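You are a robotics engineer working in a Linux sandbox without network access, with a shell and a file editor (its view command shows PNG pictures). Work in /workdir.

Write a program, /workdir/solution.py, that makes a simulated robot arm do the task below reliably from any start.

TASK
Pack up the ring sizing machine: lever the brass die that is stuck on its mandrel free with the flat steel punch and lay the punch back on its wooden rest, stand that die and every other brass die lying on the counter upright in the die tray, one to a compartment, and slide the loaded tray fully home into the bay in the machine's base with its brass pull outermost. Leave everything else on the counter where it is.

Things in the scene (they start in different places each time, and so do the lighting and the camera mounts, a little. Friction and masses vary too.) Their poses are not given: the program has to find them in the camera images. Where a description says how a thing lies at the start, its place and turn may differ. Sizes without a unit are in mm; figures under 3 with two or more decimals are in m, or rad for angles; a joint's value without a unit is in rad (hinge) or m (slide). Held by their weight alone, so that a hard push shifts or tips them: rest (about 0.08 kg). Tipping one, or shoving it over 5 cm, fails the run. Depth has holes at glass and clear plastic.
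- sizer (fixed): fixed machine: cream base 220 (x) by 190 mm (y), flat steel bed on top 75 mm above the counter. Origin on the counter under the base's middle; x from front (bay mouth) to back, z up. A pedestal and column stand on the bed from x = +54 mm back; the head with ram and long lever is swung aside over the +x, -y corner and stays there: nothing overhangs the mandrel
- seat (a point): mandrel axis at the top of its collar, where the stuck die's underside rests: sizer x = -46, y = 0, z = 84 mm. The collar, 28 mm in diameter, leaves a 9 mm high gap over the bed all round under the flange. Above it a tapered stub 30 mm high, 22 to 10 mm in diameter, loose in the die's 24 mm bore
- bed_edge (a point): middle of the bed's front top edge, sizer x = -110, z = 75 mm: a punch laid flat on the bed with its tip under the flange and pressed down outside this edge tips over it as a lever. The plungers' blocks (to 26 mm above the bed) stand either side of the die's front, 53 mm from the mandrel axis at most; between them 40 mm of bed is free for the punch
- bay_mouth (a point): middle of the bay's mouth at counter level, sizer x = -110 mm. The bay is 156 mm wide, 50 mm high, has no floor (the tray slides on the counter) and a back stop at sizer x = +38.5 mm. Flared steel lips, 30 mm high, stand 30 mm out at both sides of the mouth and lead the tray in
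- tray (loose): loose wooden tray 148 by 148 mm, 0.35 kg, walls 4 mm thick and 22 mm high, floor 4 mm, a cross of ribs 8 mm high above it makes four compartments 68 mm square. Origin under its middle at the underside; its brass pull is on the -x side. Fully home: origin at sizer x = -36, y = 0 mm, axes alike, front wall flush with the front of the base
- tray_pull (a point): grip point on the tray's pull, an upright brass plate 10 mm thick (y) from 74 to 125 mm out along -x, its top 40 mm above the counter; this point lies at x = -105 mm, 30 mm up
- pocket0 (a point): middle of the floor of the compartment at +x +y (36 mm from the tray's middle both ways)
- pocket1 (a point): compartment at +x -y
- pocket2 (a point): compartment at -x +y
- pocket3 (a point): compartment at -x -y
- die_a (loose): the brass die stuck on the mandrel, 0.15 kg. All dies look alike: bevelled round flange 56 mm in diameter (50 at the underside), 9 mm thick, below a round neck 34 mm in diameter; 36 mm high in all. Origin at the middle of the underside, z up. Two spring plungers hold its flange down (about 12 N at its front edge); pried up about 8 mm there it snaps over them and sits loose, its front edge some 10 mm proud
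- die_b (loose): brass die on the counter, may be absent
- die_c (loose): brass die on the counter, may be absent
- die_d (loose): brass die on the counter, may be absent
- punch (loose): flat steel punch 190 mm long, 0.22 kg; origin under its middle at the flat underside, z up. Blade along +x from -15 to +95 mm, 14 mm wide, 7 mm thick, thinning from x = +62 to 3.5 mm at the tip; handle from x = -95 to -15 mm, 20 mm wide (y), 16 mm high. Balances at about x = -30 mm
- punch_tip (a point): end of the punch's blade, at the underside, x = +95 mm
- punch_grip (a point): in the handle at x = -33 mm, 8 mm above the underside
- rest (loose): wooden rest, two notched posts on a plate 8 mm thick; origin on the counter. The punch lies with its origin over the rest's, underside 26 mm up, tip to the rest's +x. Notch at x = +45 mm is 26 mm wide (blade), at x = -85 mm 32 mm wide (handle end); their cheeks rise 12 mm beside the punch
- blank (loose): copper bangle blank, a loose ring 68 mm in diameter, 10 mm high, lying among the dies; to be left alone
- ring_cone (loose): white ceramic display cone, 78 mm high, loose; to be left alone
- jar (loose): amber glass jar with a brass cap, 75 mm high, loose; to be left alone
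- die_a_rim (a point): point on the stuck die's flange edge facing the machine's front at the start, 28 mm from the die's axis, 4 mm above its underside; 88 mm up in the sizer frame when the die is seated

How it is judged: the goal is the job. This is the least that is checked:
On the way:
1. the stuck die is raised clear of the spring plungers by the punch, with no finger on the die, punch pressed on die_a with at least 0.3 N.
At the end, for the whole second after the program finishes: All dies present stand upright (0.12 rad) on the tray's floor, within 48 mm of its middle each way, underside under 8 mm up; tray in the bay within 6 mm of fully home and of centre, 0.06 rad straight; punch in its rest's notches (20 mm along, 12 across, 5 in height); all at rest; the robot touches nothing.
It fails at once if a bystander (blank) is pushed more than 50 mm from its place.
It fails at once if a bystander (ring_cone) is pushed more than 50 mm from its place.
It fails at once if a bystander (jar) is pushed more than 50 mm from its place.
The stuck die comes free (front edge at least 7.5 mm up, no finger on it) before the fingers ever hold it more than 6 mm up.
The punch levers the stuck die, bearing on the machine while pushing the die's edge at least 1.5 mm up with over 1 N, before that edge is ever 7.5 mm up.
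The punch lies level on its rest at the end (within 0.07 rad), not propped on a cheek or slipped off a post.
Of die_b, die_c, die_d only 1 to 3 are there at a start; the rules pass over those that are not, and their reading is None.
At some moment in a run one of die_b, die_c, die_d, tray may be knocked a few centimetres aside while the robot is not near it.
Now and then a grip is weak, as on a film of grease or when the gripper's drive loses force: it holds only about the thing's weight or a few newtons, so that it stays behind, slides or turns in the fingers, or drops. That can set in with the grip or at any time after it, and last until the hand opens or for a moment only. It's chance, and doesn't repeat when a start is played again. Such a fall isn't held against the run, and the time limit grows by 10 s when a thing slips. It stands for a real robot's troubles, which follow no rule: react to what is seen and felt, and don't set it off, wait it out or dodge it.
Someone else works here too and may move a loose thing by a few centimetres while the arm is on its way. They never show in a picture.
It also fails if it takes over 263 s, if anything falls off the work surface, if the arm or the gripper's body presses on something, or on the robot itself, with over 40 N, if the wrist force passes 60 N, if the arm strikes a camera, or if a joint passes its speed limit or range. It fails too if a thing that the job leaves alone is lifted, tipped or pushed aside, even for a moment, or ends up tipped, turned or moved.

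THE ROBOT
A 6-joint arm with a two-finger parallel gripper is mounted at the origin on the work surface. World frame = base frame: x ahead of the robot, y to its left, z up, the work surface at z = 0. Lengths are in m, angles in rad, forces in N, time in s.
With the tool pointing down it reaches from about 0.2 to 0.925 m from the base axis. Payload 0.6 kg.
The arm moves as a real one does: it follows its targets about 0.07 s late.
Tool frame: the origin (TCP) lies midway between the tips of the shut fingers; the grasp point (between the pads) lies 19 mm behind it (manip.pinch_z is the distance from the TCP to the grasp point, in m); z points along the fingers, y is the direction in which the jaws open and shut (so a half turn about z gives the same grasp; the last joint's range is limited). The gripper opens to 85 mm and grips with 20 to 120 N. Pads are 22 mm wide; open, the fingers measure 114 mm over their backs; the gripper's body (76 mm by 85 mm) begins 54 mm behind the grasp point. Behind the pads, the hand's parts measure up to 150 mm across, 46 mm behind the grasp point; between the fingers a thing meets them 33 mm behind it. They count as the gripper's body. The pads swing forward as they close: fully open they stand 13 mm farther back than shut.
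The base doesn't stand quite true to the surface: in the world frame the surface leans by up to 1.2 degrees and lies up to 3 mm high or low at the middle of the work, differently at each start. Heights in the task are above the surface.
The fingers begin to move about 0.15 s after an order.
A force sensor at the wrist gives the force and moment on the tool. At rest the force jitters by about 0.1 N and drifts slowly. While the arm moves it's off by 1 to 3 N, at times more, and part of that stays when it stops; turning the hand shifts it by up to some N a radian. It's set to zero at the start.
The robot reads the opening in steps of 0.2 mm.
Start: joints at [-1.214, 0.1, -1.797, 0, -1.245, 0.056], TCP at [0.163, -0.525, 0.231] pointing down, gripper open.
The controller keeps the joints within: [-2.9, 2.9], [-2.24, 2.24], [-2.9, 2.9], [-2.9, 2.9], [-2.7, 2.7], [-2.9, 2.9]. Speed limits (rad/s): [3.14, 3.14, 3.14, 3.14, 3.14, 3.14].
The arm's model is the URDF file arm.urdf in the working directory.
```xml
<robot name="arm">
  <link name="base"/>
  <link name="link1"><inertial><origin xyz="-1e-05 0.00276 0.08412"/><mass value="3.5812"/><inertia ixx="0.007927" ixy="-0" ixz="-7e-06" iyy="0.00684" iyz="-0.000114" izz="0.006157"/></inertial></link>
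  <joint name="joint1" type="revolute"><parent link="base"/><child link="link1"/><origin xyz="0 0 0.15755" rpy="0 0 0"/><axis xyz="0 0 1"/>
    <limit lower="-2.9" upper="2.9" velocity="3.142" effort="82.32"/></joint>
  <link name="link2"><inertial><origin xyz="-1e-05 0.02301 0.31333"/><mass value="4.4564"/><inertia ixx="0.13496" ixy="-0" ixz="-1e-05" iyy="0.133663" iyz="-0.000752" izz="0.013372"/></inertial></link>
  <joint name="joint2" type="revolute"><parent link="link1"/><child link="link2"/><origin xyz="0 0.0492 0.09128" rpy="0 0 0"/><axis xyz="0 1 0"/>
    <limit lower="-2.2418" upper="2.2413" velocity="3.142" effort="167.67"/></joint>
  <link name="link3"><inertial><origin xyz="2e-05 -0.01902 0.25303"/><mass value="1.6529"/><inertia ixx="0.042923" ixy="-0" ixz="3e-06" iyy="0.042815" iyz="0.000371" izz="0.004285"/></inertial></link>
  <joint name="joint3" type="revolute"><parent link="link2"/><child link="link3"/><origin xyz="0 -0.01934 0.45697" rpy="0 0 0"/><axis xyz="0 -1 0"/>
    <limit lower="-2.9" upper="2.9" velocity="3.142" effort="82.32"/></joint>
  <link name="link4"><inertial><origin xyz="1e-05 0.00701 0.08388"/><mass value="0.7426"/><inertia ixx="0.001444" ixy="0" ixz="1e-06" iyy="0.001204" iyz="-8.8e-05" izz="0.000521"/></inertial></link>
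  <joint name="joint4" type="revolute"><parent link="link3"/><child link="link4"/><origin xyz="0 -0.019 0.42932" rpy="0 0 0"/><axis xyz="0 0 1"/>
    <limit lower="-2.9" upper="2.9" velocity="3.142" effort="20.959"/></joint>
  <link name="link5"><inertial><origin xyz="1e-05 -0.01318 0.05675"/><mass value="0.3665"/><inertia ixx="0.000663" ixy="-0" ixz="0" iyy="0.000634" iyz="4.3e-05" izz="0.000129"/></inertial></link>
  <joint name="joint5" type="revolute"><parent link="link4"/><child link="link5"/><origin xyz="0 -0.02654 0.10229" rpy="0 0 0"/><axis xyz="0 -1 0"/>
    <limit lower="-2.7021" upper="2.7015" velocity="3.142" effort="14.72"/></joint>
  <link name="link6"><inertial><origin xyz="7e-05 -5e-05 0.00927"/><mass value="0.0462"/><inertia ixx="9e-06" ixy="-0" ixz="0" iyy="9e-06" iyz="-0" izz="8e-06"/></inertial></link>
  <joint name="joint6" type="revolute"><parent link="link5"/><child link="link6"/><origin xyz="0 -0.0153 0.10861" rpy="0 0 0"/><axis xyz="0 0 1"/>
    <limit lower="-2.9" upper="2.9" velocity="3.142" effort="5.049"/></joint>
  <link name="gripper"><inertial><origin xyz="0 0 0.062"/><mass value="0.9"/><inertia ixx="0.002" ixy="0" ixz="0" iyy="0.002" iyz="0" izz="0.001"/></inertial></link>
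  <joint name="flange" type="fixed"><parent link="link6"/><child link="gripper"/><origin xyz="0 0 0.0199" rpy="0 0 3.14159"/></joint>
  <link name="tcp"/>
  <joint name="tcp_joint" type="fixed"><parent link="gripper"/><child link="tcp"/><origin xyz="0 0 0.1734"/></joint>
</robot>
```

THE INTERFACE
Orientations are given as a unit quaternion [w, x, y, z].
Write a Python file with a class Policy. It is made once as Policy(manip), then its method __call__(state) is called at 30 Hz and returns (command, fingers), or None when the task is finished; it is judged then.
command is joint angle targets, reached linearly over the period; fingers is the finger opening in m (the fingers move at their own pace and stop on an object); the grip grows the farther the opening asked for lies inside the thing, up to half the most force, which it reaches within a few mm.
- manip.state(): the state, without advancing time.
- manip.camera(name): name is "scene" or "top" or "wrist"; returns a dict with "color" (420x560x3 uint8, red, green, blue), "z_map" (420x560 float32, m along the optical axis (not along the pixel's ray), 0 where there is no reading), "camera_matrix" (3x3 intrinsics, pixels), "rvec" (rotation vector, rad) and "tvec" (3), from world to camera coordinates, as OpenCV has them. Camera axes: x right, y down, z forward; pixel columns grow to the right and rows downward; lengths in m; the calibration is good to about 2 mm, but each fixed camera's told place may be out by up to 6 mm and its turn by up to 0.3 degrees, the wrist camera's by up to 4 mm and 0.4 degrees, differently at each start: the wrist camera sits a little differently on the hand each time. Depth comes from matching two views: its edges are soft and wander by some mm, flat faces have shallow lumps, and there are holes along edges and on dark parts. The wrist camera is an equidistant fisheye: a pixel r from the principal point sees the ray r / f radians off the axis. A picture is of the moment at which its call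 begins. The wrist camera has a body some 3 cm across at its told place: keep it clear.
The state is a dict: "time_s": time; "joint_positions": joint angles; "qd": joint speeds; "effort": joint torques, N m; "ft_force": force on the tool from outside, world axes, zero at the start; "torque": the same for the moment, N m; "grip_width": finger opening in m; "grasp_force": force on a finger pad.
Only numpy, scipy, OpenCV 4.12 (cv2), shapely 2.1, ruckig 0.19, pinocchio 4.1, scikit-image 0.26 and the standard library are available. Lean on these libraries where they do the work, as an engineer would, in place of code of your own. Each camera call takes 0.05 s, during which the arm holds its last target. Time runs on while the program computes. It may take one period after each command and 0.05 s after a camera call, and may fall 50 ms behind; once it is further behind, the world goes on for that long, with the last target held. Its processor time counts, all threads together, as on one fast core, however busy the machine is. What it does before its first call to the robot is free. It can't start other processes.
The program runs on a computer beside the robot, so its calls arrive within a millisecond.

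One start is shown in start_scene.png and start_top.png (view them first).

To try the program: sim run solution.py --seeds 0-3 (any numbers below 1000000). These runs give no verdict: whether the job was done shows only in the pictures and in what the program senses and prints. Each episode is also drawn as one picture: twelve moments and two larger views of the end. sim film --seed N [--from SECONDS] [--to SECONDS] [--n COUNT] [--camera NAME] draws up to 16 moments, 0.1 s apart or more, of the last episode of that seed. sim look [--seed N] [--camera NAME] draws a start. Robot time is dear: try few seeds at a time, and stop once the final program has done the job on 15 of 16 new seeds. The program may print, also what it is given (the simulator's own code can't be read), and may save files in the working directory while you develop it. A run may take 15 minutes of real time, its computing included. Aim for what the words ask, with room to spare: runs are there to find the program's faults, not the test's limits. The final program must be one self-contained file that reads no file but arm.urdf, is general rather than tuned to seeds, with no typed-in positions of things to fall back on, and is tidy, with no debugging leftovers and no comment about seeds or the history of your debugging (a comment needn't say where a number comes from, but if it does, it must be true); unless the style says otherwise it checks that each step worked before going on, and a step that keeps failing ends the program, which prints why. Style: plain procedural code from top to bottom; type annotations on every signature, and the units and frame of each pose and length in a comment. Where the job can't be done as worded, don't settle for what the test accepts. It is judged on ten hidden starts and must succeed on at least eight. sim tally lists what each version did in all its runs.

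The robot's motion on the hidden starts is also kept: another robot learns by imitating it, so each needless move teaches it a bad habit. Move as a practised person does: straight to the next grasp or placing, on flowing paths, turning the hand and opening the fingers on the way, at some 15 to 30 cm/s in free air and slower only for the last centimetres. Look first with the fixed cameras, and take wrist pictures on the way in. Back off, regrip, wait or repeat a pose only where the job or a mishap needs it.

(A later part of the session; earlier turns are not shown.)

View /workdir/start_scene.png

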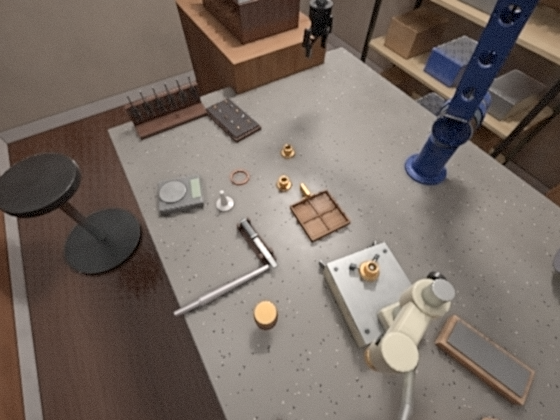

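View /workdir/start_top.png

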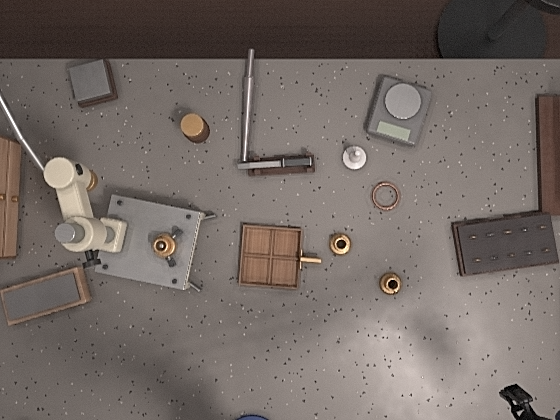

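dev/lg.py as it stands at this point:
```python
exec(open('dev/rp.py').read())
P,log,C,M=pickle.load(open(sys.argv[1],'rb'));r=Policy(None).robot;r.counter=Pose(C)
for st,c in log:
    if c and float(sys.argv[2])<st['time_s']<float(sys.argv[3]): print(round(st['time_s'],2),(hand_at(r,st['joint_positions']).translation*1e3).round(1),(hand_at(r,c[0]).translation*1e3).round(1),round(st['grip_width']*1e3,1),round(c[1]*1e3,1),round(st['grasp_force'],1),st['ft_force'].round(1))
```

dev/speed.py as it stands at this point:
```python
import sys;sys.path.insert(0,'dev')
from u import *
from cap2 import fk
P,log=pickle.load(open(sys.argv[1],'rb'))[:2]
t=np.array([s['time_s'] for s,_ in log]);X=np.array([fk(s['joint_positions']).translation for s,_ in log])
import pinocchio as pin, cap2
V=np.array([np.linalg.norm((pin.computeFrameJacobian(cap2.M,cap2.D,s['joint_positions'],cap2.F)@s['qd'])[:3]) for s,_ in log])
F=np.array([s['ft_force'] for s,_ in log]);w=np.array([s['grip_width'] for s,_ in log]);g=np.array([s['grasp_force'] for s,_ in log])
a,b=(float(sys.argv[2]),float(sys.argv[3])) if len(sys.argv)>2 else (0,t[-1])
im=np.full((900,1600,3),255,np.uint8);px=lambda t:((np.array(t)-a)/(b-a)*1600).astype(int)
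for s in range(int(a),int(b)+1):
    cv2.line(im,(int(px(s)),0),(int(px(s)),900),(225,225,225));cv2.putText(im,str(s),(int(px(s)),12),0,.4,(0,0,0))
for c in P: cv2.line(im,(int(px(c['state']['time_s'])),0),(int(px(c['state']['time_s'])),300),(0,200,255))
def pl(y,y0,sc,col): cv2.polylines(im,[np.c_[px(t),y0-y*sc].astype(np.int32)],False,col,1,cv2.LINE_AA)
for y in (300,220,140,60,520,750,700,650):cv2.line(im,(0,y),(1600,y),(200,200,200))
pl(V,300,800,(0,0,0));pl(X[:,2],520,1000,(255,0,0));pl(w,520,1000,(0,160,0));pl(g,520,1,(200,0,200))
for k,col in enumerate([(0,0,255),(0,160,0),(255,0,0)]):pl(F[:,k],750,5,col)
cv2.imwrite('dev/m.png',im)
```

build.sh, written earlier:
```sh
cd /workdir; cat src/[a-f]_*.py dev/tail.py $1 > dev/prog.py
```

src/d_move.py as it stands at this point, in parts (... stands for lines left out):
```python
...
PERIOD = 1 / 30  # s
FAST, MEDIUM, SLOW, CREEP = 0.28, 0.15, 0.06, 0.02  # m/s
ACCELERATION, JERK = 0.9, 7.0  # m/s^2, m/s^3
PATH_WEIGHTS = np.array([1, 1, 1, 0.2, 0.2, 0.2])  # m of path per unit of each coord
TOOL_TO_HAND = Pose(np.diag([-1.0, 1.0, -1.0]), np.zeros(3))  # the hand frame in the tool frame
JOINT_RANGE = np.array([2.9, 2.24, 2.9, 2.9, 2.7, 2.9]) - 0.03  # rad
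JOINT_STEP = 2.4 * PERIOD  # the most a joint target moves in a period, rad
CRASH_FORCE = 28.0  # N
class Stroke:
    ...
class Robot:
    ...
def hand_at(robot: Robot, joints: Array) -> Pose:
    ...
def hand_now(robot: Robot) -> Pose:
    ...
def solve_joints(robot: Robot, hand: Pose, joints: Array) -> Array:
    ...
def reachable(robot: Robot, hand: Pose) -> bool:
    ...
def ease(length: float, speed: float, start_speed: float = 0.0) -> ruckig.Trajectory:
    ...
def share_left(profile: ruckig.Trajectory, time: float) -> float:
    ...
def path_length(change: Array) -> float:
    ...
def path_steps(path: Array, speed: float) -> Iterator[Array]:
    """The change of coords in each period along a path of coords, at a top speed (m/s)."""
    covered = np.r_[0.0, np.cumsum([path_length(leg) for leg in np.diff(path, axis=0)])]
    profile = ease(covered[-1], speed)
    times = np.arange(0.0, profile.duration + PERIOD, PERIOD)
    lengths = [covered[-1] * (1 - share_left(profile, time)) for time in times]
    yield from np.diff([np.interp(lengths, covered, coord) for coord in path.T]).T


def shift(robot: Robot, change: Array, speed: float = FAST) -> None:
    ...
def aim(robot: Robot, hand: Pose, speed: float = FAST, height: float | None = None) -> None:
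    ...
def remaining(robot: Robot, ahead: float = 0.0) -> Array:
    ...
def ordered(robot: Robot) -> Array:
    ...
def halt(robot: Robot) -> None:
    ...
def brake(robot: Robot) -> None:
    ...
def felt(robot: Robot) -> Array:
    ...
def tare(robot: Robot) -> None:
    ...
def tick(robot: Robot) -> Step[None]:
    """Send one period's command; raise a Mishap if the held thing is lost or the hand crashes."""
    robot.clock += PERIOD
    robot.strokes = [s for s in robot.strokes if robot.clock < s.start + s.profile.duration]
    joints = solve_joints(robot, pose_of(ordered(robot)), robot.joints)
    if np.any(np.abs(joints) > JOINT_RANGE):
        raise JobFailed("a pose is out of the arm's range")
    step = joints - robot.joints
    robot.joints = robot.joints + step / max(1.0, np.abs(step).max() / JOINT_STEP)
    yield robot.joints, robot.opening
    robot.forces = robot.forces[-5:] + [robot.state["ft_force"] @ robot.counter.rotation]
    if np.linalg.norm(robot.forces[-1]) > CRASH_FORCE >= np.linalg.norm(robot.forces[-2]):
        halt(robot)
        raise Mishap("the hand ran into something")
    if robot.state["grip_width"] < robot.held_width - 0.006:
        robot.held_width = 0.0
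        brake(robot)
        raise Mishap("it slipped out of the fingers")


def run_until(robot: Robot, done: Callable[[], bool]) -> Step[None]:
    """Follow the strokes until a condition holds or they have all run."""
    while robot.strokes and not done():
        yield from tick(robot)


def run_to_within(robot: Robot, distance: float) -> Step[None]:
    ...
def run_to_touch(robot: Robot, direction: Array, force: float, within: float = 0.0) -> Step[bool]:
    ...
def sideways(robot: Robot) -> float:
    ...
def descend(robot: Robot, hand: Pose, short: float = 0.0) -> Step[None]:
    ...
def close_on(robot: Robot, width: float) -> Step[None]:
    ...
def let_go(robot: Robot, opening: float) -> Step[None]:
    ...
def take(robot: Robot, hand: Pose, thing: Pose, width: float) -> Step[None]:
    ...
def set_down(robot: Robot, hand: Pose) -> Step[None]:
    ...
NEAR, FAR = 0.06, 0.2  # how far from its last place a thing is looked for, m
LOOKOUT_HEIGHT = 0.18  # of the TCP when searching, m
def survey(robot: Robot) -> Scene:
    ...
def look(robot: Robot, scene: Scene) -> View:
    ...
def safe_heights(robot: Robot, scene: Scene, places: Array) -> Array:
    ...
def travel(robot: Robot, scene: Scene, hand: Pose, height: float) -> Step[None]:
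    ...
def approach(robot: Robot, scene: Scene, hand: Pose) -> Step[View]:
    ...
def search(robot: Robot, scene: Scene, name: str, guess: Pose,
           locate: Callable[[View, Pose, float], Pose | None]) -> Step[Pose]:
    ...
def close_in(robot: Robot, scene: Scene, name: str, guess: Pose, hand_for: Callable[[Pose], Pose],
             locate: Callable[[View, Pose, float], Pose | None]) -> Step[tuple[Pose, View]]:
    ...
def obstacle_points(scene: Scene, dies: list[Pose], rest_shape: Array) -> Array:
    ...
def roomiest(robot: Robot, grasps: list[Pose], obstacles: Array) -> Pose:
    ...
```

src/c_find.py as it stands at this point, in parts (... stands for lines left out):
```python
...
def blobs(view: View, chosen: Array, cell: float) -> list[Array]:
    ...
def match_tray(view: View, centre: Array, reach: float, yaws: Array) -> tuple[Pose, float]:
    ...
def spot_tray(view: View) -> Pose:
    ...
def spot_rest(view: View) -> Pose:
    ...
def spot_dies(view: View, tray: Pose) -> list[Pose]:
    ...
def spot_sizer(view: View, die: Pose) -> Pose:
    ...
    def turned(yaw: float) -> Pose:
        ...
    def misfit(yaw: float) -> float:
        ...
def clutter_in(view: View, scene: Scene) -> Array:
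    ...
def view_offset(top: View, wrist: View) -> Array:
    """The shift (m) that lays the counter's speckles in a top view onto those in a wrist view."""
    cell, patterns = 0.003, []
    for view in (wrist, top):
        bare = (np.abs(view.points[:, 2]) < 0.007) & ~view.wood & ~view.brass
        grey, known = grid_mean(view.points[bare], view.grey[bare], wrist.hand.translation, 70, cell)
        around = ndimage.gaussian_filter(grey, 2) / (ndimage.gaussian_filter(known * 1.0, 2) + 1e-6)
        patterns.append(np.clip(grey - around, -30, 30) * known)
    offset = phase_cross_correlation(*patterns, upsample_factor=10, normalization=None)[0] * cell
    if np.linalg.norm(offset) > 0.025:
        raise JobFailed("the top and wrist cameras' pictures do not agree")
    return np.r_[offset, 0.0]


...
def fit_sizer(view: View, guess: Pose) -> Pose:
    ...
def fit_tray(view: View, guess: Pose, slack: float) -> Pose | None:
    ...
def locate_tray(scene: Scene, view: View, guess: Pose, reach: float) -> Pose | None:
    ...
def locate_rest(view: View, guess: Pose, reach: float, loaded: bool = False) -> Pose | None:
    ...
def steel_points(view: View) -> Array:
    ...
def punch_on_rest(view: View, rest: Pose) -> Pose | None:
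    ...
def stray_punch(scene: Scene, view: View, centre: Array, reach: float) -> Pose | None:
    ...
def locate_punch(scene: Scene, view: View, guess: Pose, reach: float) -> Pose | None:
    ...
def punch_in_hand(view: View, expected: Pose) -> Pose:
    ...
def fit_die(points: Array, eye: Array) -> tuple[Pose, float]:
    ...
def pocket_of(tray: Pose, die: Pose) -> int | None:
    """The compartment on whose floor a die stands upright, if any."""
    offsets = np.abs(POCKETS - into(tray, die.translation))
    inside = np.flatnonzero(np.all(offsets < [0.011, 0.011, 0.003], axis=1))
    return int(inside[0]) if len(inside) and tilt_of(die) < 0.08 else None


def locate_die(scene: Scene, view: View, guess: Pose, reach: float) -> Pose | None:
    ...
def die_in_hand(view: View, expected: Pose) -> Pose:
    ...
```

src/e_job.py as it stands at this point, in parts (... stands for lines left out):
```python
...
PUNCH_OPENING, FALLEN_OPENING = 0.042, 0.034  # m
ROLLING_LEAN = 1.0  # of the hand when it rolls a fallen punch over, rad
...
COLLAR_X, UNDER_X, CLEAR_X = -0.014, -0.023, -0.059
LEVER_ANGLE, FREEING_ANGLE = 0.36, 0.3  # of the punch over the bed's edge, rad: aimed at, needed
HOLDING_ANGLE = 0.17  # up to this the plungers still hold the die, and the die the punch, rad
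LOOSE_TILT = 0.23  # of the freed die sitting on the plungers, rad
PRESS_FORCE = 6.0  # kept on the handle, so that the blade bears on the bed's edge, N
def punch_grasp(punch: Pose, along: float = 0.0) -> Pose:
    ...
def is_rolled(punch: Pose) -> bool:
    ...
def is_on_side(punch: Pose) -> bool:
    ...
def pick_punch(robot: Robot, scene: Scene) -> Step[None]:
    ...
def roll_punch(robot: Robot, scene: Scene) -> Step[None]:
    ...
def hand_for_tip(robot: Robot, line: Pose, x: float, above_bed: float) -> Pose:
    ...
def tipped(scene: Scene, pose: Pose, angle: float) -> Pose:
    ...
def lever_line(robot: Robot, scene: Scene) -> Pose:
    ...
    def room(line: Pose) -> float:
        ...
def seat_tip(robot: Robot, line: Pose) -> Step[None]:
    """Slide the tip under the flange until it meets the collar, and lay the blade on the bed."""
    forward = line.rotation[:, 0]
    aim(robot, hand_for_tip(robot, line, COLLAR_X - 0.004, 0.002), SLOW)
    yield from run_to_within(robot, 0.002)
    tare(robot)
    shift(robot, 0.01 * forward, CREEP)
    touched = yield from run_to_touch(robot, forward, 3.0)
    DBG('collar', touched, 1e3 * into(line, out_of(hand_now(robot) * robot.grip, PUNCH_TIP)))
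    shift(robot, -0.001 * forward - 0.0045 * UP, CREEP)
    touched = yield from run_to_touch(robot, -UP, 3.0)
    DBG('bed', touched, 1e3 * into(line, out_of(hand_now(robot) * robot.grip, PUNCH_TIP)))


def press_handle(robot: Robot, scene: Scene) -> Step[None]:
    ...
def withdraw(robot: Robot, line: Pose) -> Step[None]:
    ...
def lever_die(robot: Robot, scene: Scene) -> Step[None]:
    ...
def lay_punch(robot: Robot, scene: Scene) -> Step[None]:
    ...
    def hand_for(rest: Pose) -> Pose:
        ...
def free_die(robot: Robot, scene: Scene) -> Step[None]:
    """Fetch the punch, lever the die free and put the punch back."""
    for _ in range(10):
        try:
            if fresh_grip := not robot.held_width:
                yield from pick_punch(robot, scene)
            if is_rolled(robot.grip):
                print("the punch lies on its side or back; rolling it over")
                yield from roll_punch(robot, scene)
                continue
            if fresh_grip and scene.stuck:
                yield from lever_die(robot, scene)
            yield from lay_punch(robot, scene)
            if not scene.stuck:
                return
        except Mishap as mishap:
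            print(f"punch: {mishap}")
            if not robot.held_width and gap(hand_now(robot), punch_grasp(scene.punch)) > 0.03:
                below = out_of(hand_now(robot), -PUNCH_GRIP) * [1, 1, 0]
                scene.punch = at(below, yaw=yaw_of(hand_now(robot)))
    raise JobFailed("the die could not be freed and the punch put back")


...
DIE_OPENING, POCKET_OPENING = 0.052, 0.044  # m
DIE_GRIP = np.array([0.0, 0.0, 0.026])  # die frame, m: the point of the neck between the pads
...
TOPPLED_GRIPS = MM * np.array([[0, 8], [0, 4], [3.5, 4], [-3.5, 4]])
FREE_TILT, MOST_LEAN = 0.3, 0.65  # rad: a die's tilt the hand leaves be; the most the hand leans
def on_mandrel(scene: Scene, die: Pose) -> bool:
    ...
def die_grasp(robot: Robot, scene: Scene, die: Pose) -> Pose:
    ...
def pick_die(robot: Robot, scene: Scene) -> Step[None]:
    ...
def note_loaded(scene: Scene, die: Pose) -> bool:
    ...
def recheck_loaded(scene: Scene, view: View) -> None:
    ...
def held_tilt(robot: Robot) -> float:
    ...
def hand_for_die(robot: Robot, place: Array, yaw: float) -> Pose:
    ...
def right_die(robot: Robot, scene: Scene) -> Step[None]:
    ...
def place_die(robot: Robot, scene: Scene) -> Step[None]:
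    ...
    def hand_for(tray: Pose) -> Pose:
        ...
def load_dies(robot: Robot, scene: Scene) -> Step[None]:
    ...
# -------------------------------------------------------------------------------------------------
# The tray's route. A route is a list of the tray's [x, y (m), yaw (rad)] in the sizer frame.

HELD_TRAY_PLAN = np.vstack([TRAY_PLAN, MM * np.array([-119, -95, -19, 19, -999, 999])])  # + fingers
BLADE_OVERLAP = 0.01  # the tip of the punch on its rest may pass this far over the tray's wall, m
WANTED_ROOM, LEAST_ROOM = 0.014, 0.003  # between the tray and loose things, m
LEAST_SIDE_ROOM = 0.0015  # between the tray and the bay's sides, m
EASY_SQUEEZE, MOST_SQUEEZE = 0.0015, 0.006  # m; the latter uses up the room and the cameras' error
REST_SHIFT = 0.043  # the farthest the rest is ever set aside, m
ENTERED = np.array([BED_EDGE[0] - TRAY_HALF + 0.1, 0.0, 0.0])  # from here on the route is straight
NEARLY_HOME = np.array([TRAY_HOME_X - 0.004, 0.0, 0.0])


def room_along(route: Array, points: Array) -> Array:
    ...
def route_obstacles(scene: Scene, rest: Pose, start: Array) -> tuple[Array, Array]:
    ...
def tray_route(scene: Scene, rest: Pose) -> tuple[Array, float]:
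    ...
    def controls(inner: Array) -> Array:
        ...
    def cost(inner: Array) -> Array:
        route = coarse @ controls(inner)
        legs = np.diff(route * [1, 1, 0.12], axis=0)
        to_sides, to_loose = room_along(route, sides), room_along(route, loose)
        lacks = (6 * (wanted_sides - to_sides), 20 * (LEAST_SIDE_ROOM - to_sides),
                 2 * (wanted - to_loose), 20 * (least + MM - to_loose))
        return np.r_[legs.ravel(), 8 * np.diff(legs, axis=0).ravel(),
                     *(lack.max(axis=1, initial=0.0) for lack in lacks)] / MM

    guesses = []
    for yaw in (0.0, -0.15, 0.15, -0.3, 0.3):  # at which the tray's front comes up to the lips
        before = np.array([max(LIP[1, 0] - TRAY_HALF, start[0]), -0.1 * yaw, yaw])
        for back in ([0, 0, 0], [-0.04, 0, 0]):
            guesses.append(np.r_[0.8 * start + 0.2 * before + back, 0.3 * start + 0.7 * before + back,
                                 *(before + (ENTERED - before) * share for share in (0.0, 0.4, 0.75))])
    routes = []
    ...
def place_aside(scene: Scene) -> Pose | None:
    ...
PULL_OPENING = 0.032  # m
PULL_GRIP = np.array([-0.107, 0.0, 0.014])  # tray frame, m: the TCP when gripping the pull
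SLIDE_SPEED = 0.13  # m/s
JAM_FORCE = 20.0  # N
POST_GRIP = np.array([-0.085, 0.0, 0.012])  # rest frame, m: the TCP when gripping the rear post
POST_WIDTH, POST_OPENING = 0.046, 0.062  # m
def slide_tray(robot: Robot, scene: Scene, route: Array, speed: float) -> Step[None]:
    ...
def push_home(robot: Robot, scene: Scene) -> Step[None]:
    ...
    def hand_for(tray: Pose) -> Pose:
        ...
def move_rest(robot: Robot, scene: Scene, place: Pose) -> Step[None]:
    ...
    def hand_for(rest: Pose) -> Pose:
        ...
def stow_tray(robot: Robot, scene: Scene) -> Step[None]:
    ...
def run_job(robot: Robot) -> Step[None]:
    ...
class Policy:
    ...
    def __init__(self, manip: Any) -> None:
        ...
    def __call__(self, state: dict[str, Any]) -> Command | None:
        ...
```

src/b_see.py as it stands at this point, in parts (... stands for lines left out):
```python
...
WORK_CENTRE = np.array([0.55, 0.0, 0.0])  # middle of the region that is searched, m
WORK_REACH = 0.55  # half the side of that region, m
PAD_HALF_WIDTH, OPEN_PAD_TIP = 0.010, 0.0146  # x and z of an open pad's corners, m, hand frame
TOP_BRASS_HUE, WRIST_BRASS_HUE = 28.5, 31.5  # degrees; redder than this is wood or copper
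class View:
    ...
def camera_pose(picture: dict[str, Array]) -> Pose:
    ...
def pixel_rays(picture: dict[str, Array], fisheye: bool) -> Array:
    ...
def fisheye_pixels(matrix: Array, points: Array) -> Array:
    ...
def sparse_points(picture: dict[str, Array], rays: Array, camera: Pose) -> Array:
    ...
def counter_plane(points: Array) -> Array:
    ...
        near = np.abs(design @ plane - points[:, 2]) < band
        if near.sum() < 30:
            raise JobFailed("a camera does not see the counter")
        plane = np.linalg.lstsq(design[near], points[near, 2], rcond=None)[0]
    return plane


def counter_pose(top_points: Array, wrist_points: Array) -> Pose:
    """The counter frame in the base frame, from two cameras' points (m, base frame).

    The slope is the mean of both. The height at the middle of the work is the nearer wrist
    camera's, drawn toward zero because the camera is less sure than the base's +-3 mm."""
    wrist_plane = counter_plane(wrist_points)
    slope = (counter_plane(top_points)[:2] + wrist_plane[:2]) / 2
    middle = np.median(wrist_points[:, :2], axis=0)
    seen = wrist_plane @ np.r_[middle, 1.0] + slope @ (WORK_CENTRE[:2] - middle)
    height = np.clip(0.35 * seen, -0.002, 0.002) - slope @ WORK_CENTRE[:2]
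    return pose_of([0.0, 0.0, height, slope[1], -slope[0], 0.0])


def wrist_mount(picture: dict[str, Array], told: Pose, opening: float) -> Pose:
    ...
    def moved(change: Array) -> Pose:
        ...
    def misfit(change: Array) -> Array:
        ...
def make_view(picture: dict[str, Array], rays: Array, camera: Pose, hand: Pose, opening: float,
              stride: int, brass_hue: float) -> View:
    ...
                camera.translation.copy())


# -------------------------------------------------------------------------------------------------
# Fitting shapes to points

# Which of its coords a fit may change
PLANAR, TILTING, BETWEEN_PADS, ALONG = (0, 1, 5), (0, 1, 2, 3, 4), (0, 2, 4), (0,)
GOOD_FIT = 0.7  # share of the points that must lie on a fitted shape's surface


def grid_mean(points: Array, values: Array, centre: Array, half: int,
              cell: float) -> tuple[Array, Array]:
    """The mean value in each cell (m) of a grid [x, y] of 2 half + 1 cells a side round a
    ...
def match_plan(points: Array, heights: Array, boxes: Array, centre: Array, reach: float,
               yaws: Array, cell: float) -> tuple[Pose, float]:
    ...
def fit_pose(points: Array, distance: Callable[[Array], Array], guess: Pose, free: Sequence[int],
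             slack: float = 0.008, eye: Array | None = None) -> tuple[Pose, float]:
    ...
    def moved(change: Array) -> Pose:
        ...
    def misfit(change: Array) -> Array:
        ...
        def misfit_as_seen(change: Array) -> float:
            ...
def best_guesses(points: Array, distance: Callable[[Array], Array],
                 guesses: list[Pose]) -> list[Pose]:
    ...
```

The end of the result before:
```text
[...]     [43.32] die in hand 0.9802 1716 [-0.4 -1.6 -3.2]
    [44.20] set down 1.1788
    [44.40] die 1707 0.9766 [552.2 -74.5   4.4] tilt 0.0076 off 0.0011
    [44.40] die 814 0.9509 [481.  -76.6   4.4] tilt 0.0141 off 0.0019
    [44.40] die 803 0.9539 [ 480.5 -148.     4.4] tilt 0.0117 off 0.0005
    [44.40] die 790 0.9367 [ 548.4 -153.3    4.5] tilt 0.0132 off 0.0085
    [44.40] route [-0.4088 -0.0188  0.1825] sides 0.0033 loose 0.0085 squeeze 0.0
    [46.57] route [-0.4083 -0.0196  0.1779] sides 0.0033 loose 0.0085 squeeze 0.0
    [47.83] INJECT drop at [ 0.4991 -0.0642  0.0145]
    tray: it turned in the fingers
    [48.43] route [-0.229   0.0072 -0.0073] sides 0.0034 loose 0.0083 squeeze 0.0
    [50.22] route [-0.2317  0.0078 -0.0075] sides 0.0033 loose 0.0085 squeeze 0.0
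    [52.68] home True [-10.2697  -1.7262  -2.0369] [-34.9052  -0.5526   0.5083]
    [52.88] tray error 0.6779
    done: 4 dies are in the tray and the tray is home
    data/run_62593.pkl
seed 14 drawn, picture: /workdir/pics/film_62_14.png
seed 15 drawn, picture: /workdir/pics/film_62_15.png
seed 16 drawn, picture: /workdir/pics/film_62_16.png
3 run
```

```bash
cd /workdir && python dev/lg.py data/run_62593.pkl 20.1 21.0
```

View /workdir/pics/film_62_16.png

```text
20.12 [ 552.6 -142.8   91.5] [ 552.7 -143.3   78.8] 32.0 35.0 60.2 [-0.7 -0.5 -1.2]
20.15 [ 552.7 -142.7   86.7] [ 552.7 -143.3   74.6] 32.0 35.0 60.2 [-0.6  0.  -2.4]
20.18 [ 552.7 -142.7   82. ] [ 552.7 -143.3   70.3] 32.0 35.0 60.2 [-0.3  1.2 -2.6]
20.22 [ 552.7 -142.6   77.6] [ 552.7 -143.3   65.9] 32.0 35.0 60.2 [ 0.7  0.  -2.9]
20.25 [ 552.7 -142.6   73.4] [ 552.7 -143.3   61.4] 33.5 35.0 14.9 [-0.   0.3 -2.4]
20.28 [ 552.8 -142.6   69.2] [ 552.7 -143.3   56.6] 35.0 35.0 0.0 [-0.4  0.3  0.5]
20.32 [ 553.1 -142.6   65.1] [ 552.7 -143.3   51.6] 35.0 35.0 0.0 [ 0.7 -0.5  1.1]
20.35 [ 553.3 -142.7   60.8] [ 552.7 -143.3   46.7] 35.0 35.0 0.0 [-0.2 -0.3  1.8]
20.38 [ 553.5 -142.8   56.2] [ 552.7 -143.3   42.3] 35.0 35.0 0.0 [-0.6  0.2  0.6]
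20.42 [ 553.5 -142.8   51.3] [ 552.7 -143.3   38.9] 35.0 35.0 0.0 [-0.2  0.6  0.1]
20.45 [ 553.4 -142.9   46.4] [ 552.7 -143.3   37.1] 35.0 35.0 0.0 [ 0.1  1.3 -0.9]
20.48 [ 553.  -142.9   41.9] [ 552.7 -143.3   37.3] 35.0 52.0 1.1 [0.2 0.3 0.3]
20.52 [ 553.3 -142.9   40.2] [ 553.3 -142.9   40.2] 35.0 52.0 21.0 [-6.   0.7 41.8]
20.55 [ 553.4 -142.9   40.4] [ 553.3 -142.9   40.5] 35.0 52.0 14.1 [-7.   1.  28.3]
20.58 [ 553.8 -142.9   41. ] [ 553.3 -142.9   41.3] 35.0 52.0 7.8 [-3.6  0.8 15.9]
20.62 [ 554.1 -143.1   41.4] [ 553.3 -142.9   42.9] 35.0 52.0 4.5 [-2.4  0.9  9.3]
20.65 [ 554.3 -143.2   41.7] [ 553.3 -142.9   45.5] 36.5 52.0 1.5 [1.1 0.3 2.7]
20.68 [ 554.4 -143.3   42. ] [ 553.3 -142.9   49.1] 40.9 52.0 0.0 [-0.  -0.8 -0.1]
20.72 [ 554.  -143.2   42.8] [ 553.3 -142.9   53.6] 45.9 52.0 0.0 [ 0.   0.  -0.4]
20.75 [ 553.2 -143.1   44.6] [ 553.3 -142.9   59. ] 50.6 52.0 0.0 [-1.   0.6 -1.3]
20.78 [ 552.5 -143.1   47.6] [ 553.3 -142.8   64.9] 51.8 52.0 0.0 [-0.3  1.  -1.4]
20.82 [ 552.2 -143.2   51.7] [ 553.3 -142.8   71.1] 52.1 52.0 0.0 [-1.1 -0.4 -0.9]
20.85 [ 552.1 -143.3   56.9] [ 553.3 -142.8   77.3] 52.1 52.0 0.0 [ 0.7 -1.  -2.2]
20.88 [ 552.2 -143.4   62.8] [ 553.3 -142.8   83.2] 52.1 52.0 0.0 [ 1.1  0.3 -2.7]
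20.92 [ 552.4 -143.5   69.2] [ 553.3 -142.8   88.7] 52.1 52.0 0.0 [ 1.5 -1.4 -1.5]
20.95 [ 552.6 -143.6   75.7] [ 553.3 -142.8   93.4] 52.1 52.0 0.0 [ 0.  -1.5 -2.6]
20.98 [ 552.9 -143.6   82.1] [ 553.3 -142.8   97.1] 52.1 52.0 0.0 [-0.5 -2.  -0.7]
```

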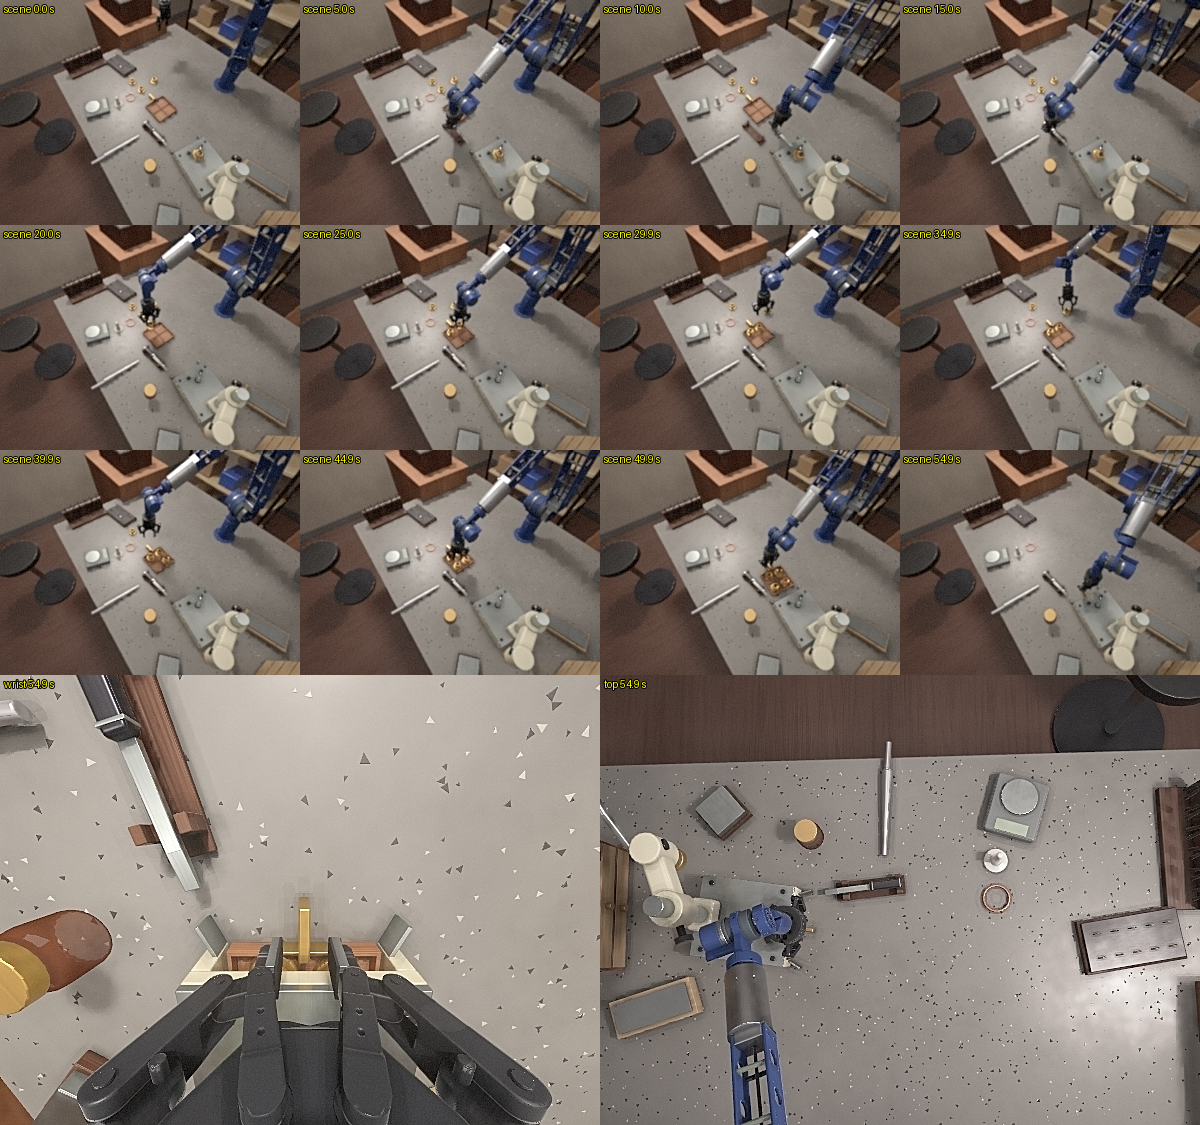

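```bash
cd /workdir && python - <<'E'
exec(open('dev/ed.py').read())
sub('d','''        brake(robot)
        raise Mishap("it slipped''','''        sinking = remaining(robot)[2] - remaining(robot, PERIOD)[2] < -SLOW * PERIOD
        (halt if sinking else brake)(robot)
        raise Mishap("it slipped''')
sub('c','tilt_of(die) < 0.08 else None','tilt_of(die) < 0.1 else None')
E
cat > dev/final.py <<'E'
import glob,re
s=''.join(open(f).read() for f in sorted(glob.glob('src/[a-e]_*.py')))
s='\n'.join(l for l in s.split('\n') if not l.strip().startswith('DBG('))
s=s.replace('touched = yield from','yield from')
open('solution.py','w').write(s.rstrip('\n')+'\n')
E
python dev/final.py; awk 'length>100{print FILENAME": "FNR": "$0}' solution.py; python -m pyflakes solution.py; python - <<'E'
import ast,re
s=open('/workdir/solution.py').read();t=ast.parse(s)
names=set()
for n in ast.walk(t):
    if isinstance(n,ast.FunctionDef):
        names.add(n.name)
        if n.returns is None or any(a.annotation is None and a.arg!='self' for a in n.args.args): print('annot',n.name)
        loads={x.id for x in ast.walk(n) if isinstance(x,ast.Name) and isinstance(x.ctx,ast.Load)}
        for x in ast.walk(n):
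            if isinstance(x,ast.Name) and isinstance(x.ctx,ast.Store) and x.id not in loads and x.id!='_': print('unused local',n.name,x.id)
        for a in n.args.args:
            if a.arg not in loads: print('unused arg',n.name,a.arg)
    if isinstance(n,ast.alias): names.add(n.asname or n.name)
    if isinstance(n,ast.Name) and n.id.isupper(): names.add(n.id)
for n in names:
    if len(re.findall(r'\b'+n+r'\b',s))<2: print('unused',n)
print(len(s.split('\n')))
E
python dev/speed.py data/run_81870.pkl
```

View /workdir/dev/m.png

```text
solution.py: 549:         grey, known = grid_mean(view.points[bare], view.grey[bare], wrist.hand.translation, 70, cell)
solution.py: 615:     punch, share = fit_pose(points[points[:, 2] > 0.022], partial(box_distance, PUNCH_FROM_ABOVE), guess,
solution.py: 657:     shoulder, way = line.origin + along[turn] * line.direction, -np.sign(excess[turn]) * line.direction
solution.py: 700:                for tilt, below in ((TOPPLED, 0.028), (0.6, 0.026)) for yaw in np.arange(12) * np.pi / 6]
solution.py: 721:     for peak in sorted(peaks[np.linalg.norm(peaks, axis=1) < reach / cell] * cell, key=np.linalg.norm):
solution.py: 956:     yield from run_until(robot, lambda: abs(remaining(robot)[2]) < 0.021 and sideways(robot) < 0.009)
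solution.py: 1193:         hand = roomiest(robot, [punch_grasp(scene.punch, along) for along in (0, -0.015, -0.03, -0.05)],
solution.py: 1211:     hands = [pose_of([*spot, 0.014 if on_side else 0.05, -way * ROLLING_LEAN, 0, robot.goal[5] + turn])
solution.py: 1573:             guesses.append(np.r_[0.8 * start + 0.2 * before + back, 0.3 * start + 0.7 * before + back,
solution.py: 1574:                                  *(before + (ENTERED - before) * share for share in (0.0, 0.4, 0.75))])
unused __init__
unused __call__
1762
```

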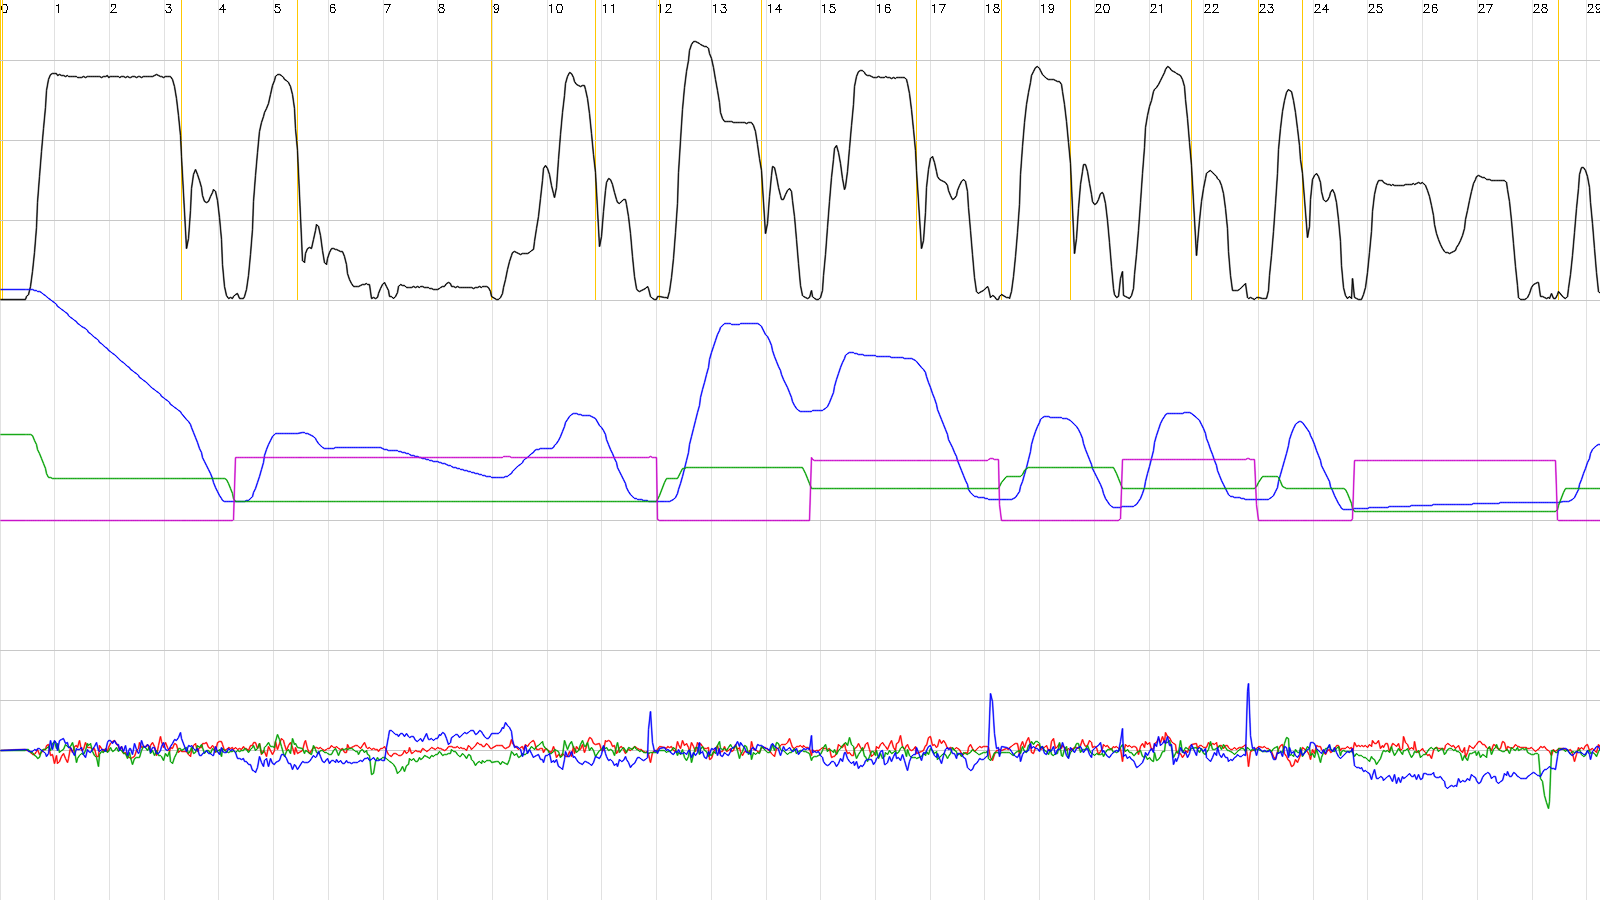

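```bash
cd /workdir && python - <<'E'
exec(open('dev/ed.py').read())
sub('c','''        grey, known = grid_mean(view.points[bare], view.grey[bare], wrist.hand.translation, 70, cell)
''','''        grey, known = grid_mean(view.points[bare], view.grey[bare], centre, 70, cell)
''')
sub('c','cell, patterns = 0.003, []','cell, centre, patterns = 0.003, wrist.hand.translation, []')
sub('c','''    punch, share = fit_pose(points[points[:, 2] > 0.022], partial(box_distance, PUNCH_FROM_ABOVE), guess,
                            (0, 1, 2, 4, 5), 0.012)''','''    punch, share = fit_pose(points[points[:, 2] > 0.022], partial(box_distance, PUNCH_FROM_ABOVE),
                            guess, ALL_BUT_ROLL, 0.012)''')
sub('b','''PLANAR, TILTING, BETWEEN_PADS, ALONG = (0, 1, 5), (0, 1, 2, 3, 4), (0, 2, 4), (0,)''','''PLANAR, BETWEEN_PADS, ALONG = (0, 1, 5), (0, 2, 4), (0,)
TILTING, ALL_BUT_ROLL = (0, 1, 2, 3, 4), (0, 1, 2, 4, 5)''')
sub('c','''    shoulder, way = line.origin + along[turn] * line.direction, -np.sign(excess[turn]) * line.direction
''','''    shoulder = line.origin + along[turn] * line.direction
    way = -np.sign(excess[turn]) * line.direction
''')
sub('c','''((TOPPLED, 0.028), (0.6, 0.026)) for yaw''','''((TOPPLED, 0.028), (0.6, 0.026))
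               for yaw''')
sub('c','''    for peak in sorted(peaks[np.linalg.norm(peaks, axis=1) < reach / cell] * cell, key=np.linalg.norm):
''','''    peaks = peaks[np.linalg.norm(peaks, axis=1) < reach / cell] * cell
    for peak in sorted(peaks, key=np.linalg.norm):
''')
sub('d','''    yield from run_until(robot, lambda: abs(remaining(robot)[2]) < 0.021 and sideways(robot) < 0.009)
''','''    yield from run_until(robot,
                         lambda: abs(remaining(robot)[2]) < 0.021 and sideways(robot) < 0.009)
''')
sub('e','''        hand = roomiest(robot, [punch_grasp(scene.punch, along) for along in (0, -0.015, -0.03, -0.05)],
                        obstacle_points(scene, scene.dies, REST))
''','''        grasps = [punch_grasp(scene.punch, along) for along in (0.0, -0.015, -0.03, -0.05)]
        hand = roomiest(robot, grasps, obstacle_points(scene, scene.dies, REST))
''')
sub('e','''    hands = [pose_of([*spot, 0.014 if on_side else 0.05, -way * ROLLING_LEAN, 0, robot.goal[5] + turn])
''','''    height = 0.014 if on_side else 0.05  # of the TCP, m
    hands = [pose_of([*spot, height, -way * ROLLING_LEAN, 0.0, robot.goal[5] + turn])
''')
sub('e','''        for back in ([0, 0, 0], [-0.04, 0, 0]):
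            guesses.append(np.r_[0.8 * start + 0.2 * before + back, 0.3 * start + 0.7 * before + back,
                                 *(before + (ENTERED - before) * share for share in (0.0, 0.4, 0.75))])
''','''        lead_up = start + np.outer([0.2, 0.7], before - start)
        way_in = before + np.outer([0.0, 0.4, 0.75], ENTERED - before)
        guesses += [np.r_[lead_up - [back, 0, 0], way_in].ravel() for back in (0.0, 0.04)]
''')
sub('e','''# m; the latter uses up the room and the cameras' error''','''# how far a route may fall short of that room, m''')
sub('b','def counter_pose(top_points: Array, wrist_points: Array)','def counter_pose(top_cloud: Array, wrist_cloud: Array)')
sub('b','counter_plane(top_points)','counter_plane(top_cloud)')
sub('b','wrist_points','wrist_cloud')
sub('e','''            if not robot.held_width and gap(hand_now(robot), punch_grasp''','''            if not robot.held_width and gap(hand_now(robot), punch_grasp''')
E
python dev/final.py; awk 'length>100{print FILENAME": "FNR": "$0}' solution.py; grep -n "DBG\|seed" solution.py; sim run solution.py --seeds 100-103
```

```text
seed 100: ran (33.96 s, 0.66 s of it while the program computed)
  peaks (forces smoothed over 0.04 s; joint_speed as a share of its limit): {'wrist_N': 10.32, 'joint_speed': 0.3}; upsets: ['tray knocked at 10.7 s']
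  printed:
    done: 3 dies are in the tray and the tray is home
seed 101: ran (54.53 s, 0.88 s of it while the program computed)
  peaks (forces smoothed over 0.04 s; joint_speed as a share of its limit): {'wrist_N': 14.92, 'joint_speed': 0.29}; upsets: ['die_b knocked at 28.5 s']
  printed:
    the punch's rest bars the tray's way; setting it aside for the moment
    done: 4 dies are in the tray and the tray is home
seed 102: ran (31.64 s, 0.62 s of it while the program computed)
  peaks (forces smoothed over 0.04 s; joint_speed as a share of its limit): {'wrist_N': 11.71, 'joint_speed': 0.33}; upsets: ['tray was moved 26 mm at 2.4 s', 'tray knocked at 11.3 s']
  printed:
    done: 2 dies are in the tray and the tray is home
seed 103: ran (6.94 s, 0.54 s of it while the program computed)
  peaks (forces smoothed over 0.04 s; joint_speed as a share of its limit): {'wrist_N': 1.84, 'joint_speed': 0.37}; upsets: ['tray was moved 18 mm at 2.1 s']
  printed:
    searching for the punch
    stopped: the punch is not to be found
seed 100 drawn, picture: /workdir/pics/film_66_100.png
seed 101 drawn, picture: /workdir/pics/film_66_101.png
seed 102 drawn, picture: /workdir/pics/film_66_102.png
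seed 103 drawn, picture: /workdir/pics/film_66_103.png
4 run
```

View /workdir/pics/film_66_103.png

```bash
cd /workdir && sh dev/build.sh && sim run dev/prog.py --seeds 103 | cut -c1-200
```

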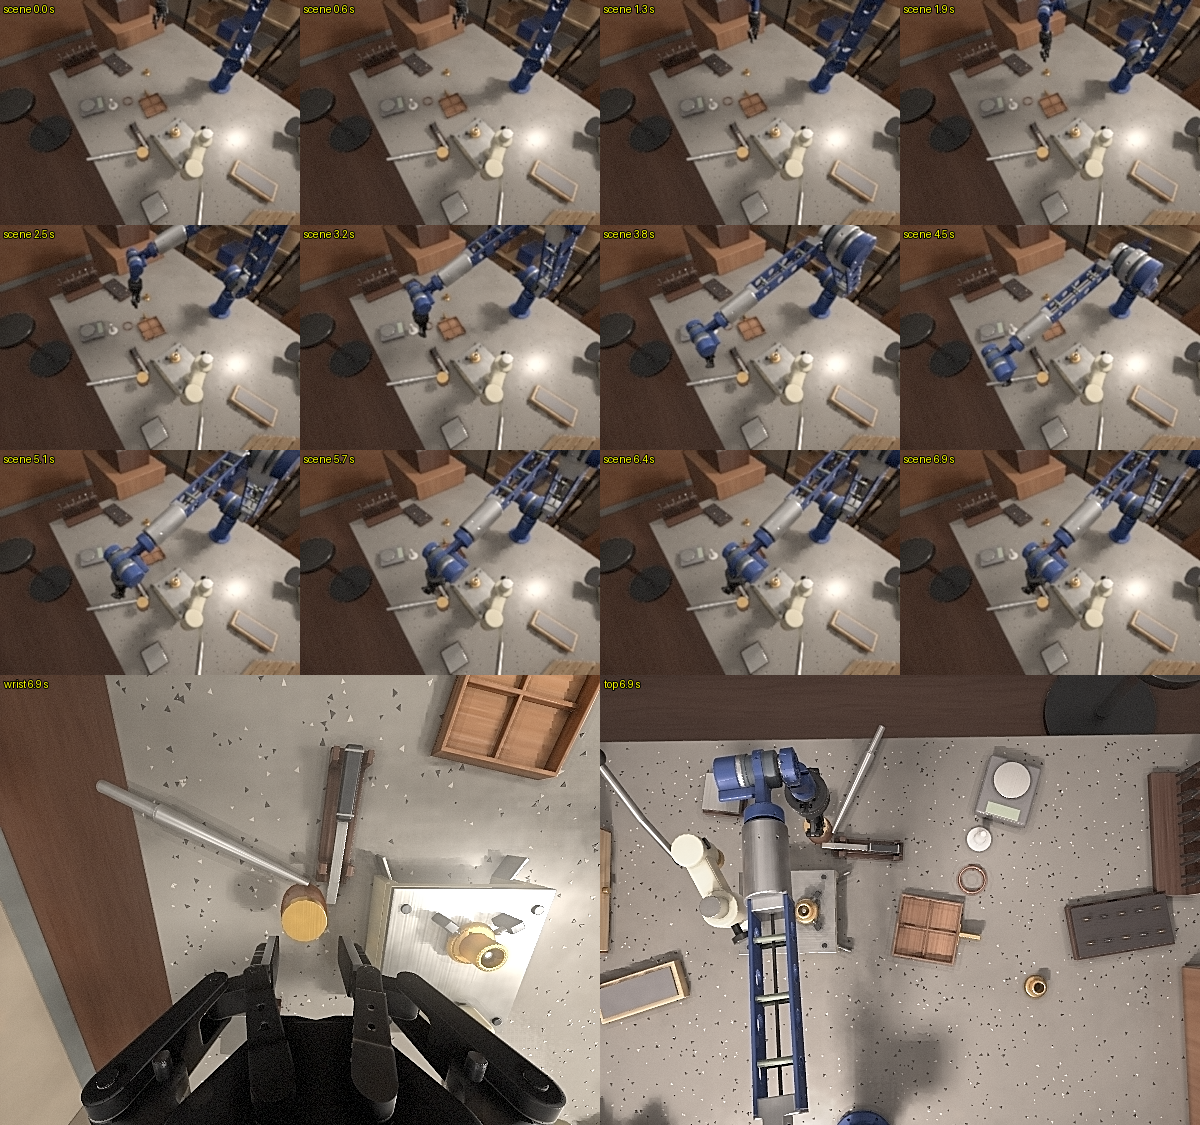

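```text
seed 103: ran (27.12 s, 0.71 s of it while the program computed)
  peaks (forces smoothed over 0.04 s; joint_speed as a share of its limit): {'wrist_N': 6.41, 'joint_speed': 0.43}; upsets: ['tray was moved 18 mm at 2.1 s', 'tray knocked at 21.9 s']
  printed:
    [0.00] mount [-2.0168 -1.8363 -1.0361  0.8409]
    [0.00] spot tray 0.8232 1
    [0.00] spot rest 0.3399
    [0.00] survey [541. 174.  90.] [858.  20. 154.] [ 500. -132.   78.] [541. 128.   0.] [ 359. -403.    0.]
    [4.12] offset [  0.  -11.4   0. ]
    [4.12] rest 0.3482 0.0 [9.4 1.2] 0.0
    [4.12] match tray 0.0929
    [4.12] stray punch 1137 0.6002 [911.77 -18.26  21.48   3.14   0.03   5.83] 0.2467
    searching for the punch
    [5.50] rest 0.3351 0.0 [12.1  2.5] 0.0
    [5.50] match tray 0.4651
    [5.50] fit tray 0.8825 [-1. -1.] 0.0504
    [5.50] stray punch 572 0.7163 [868.78  -0.96  24.84  -3.14  -0.02   2.7 ] 0.3928
    [6.95] rest 0.3608 0.0 [16.1  1.1] 0.0
    [6.95] match tray 0.1013
    [6.95] stray punch 1044 0.8335 [913.45 -19.2   23.6   -3.14   0.01   5.84] 0.2485
    punch: the fingers closed to 10 mm, not 20 mm
    [11.10] rest 0.3489 0.0 [16.1  1.1] 0.0
    [11.10] match tray 0.0
    [11.10] stray punch 1241 0.7955 [872.    -0.05  23.9   -3.14  -0.01   2.7 ] 0.2466
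    punch: the fingers closed to 10 mm, not 20 mm
    [15.25] rest 0.327 0.0 [9.4 1.2] 0.0
    [15.25] match tray 0.0344
    [15.25] stray punch 1150 0.5801 [935.96 -29.22   9.86   0.    -0.02   5.85] 0.2357
    searching for the punch
    [16.63] rest 0.349 0.0 [5.4 2.6] 0.0
    [16.63] match tray 0.5693
    [16.63] fit tray 0.918 [-1.7  5.5] -0.0287
    [16.63] stray punch 600 0.7205 [911.91 -29.5   15.24  -1.57  -0.03   5.85] 0.3478
    [20.16] rest 0.3555 0.0 [16.1  1.1] 0.0
    [20.16] match tray 0.0
    [20.16] stray punch 1140 0.8026 [873.79  -0.87  23.99  -3.14  -0.01   2.7 ] 0.2457
    punch: the fingers closed to 10 mm, not 20 mm
    [24.27] rest 0.3261 0.0 [9.4 1.2] 0.0
    [24.27] match tray 0.0686
    [24.27] stray punch 1139 0.6952 [932.03 -19.24  15.08   1.57  -0.02   5.84] 0.2361
    searching for the punch
    [25.66] rest 0.3512 0.0 [12.1  2.5] 0.0
    [25.66] match tray 0.3428
    [25.66] fit tray 0.9138 [-2.7 -1. ] 0.0172
    [25.66] stray punch 599 0.6281 [910.65 -29.8   14.5   -1.57  -0.01   5.83] 0.3388
    stopped: the punch is not to be found
    data/run_76008.pkl
seed 103 drawn, picture: /workdir/pics/film_67_103.png
1 run
```

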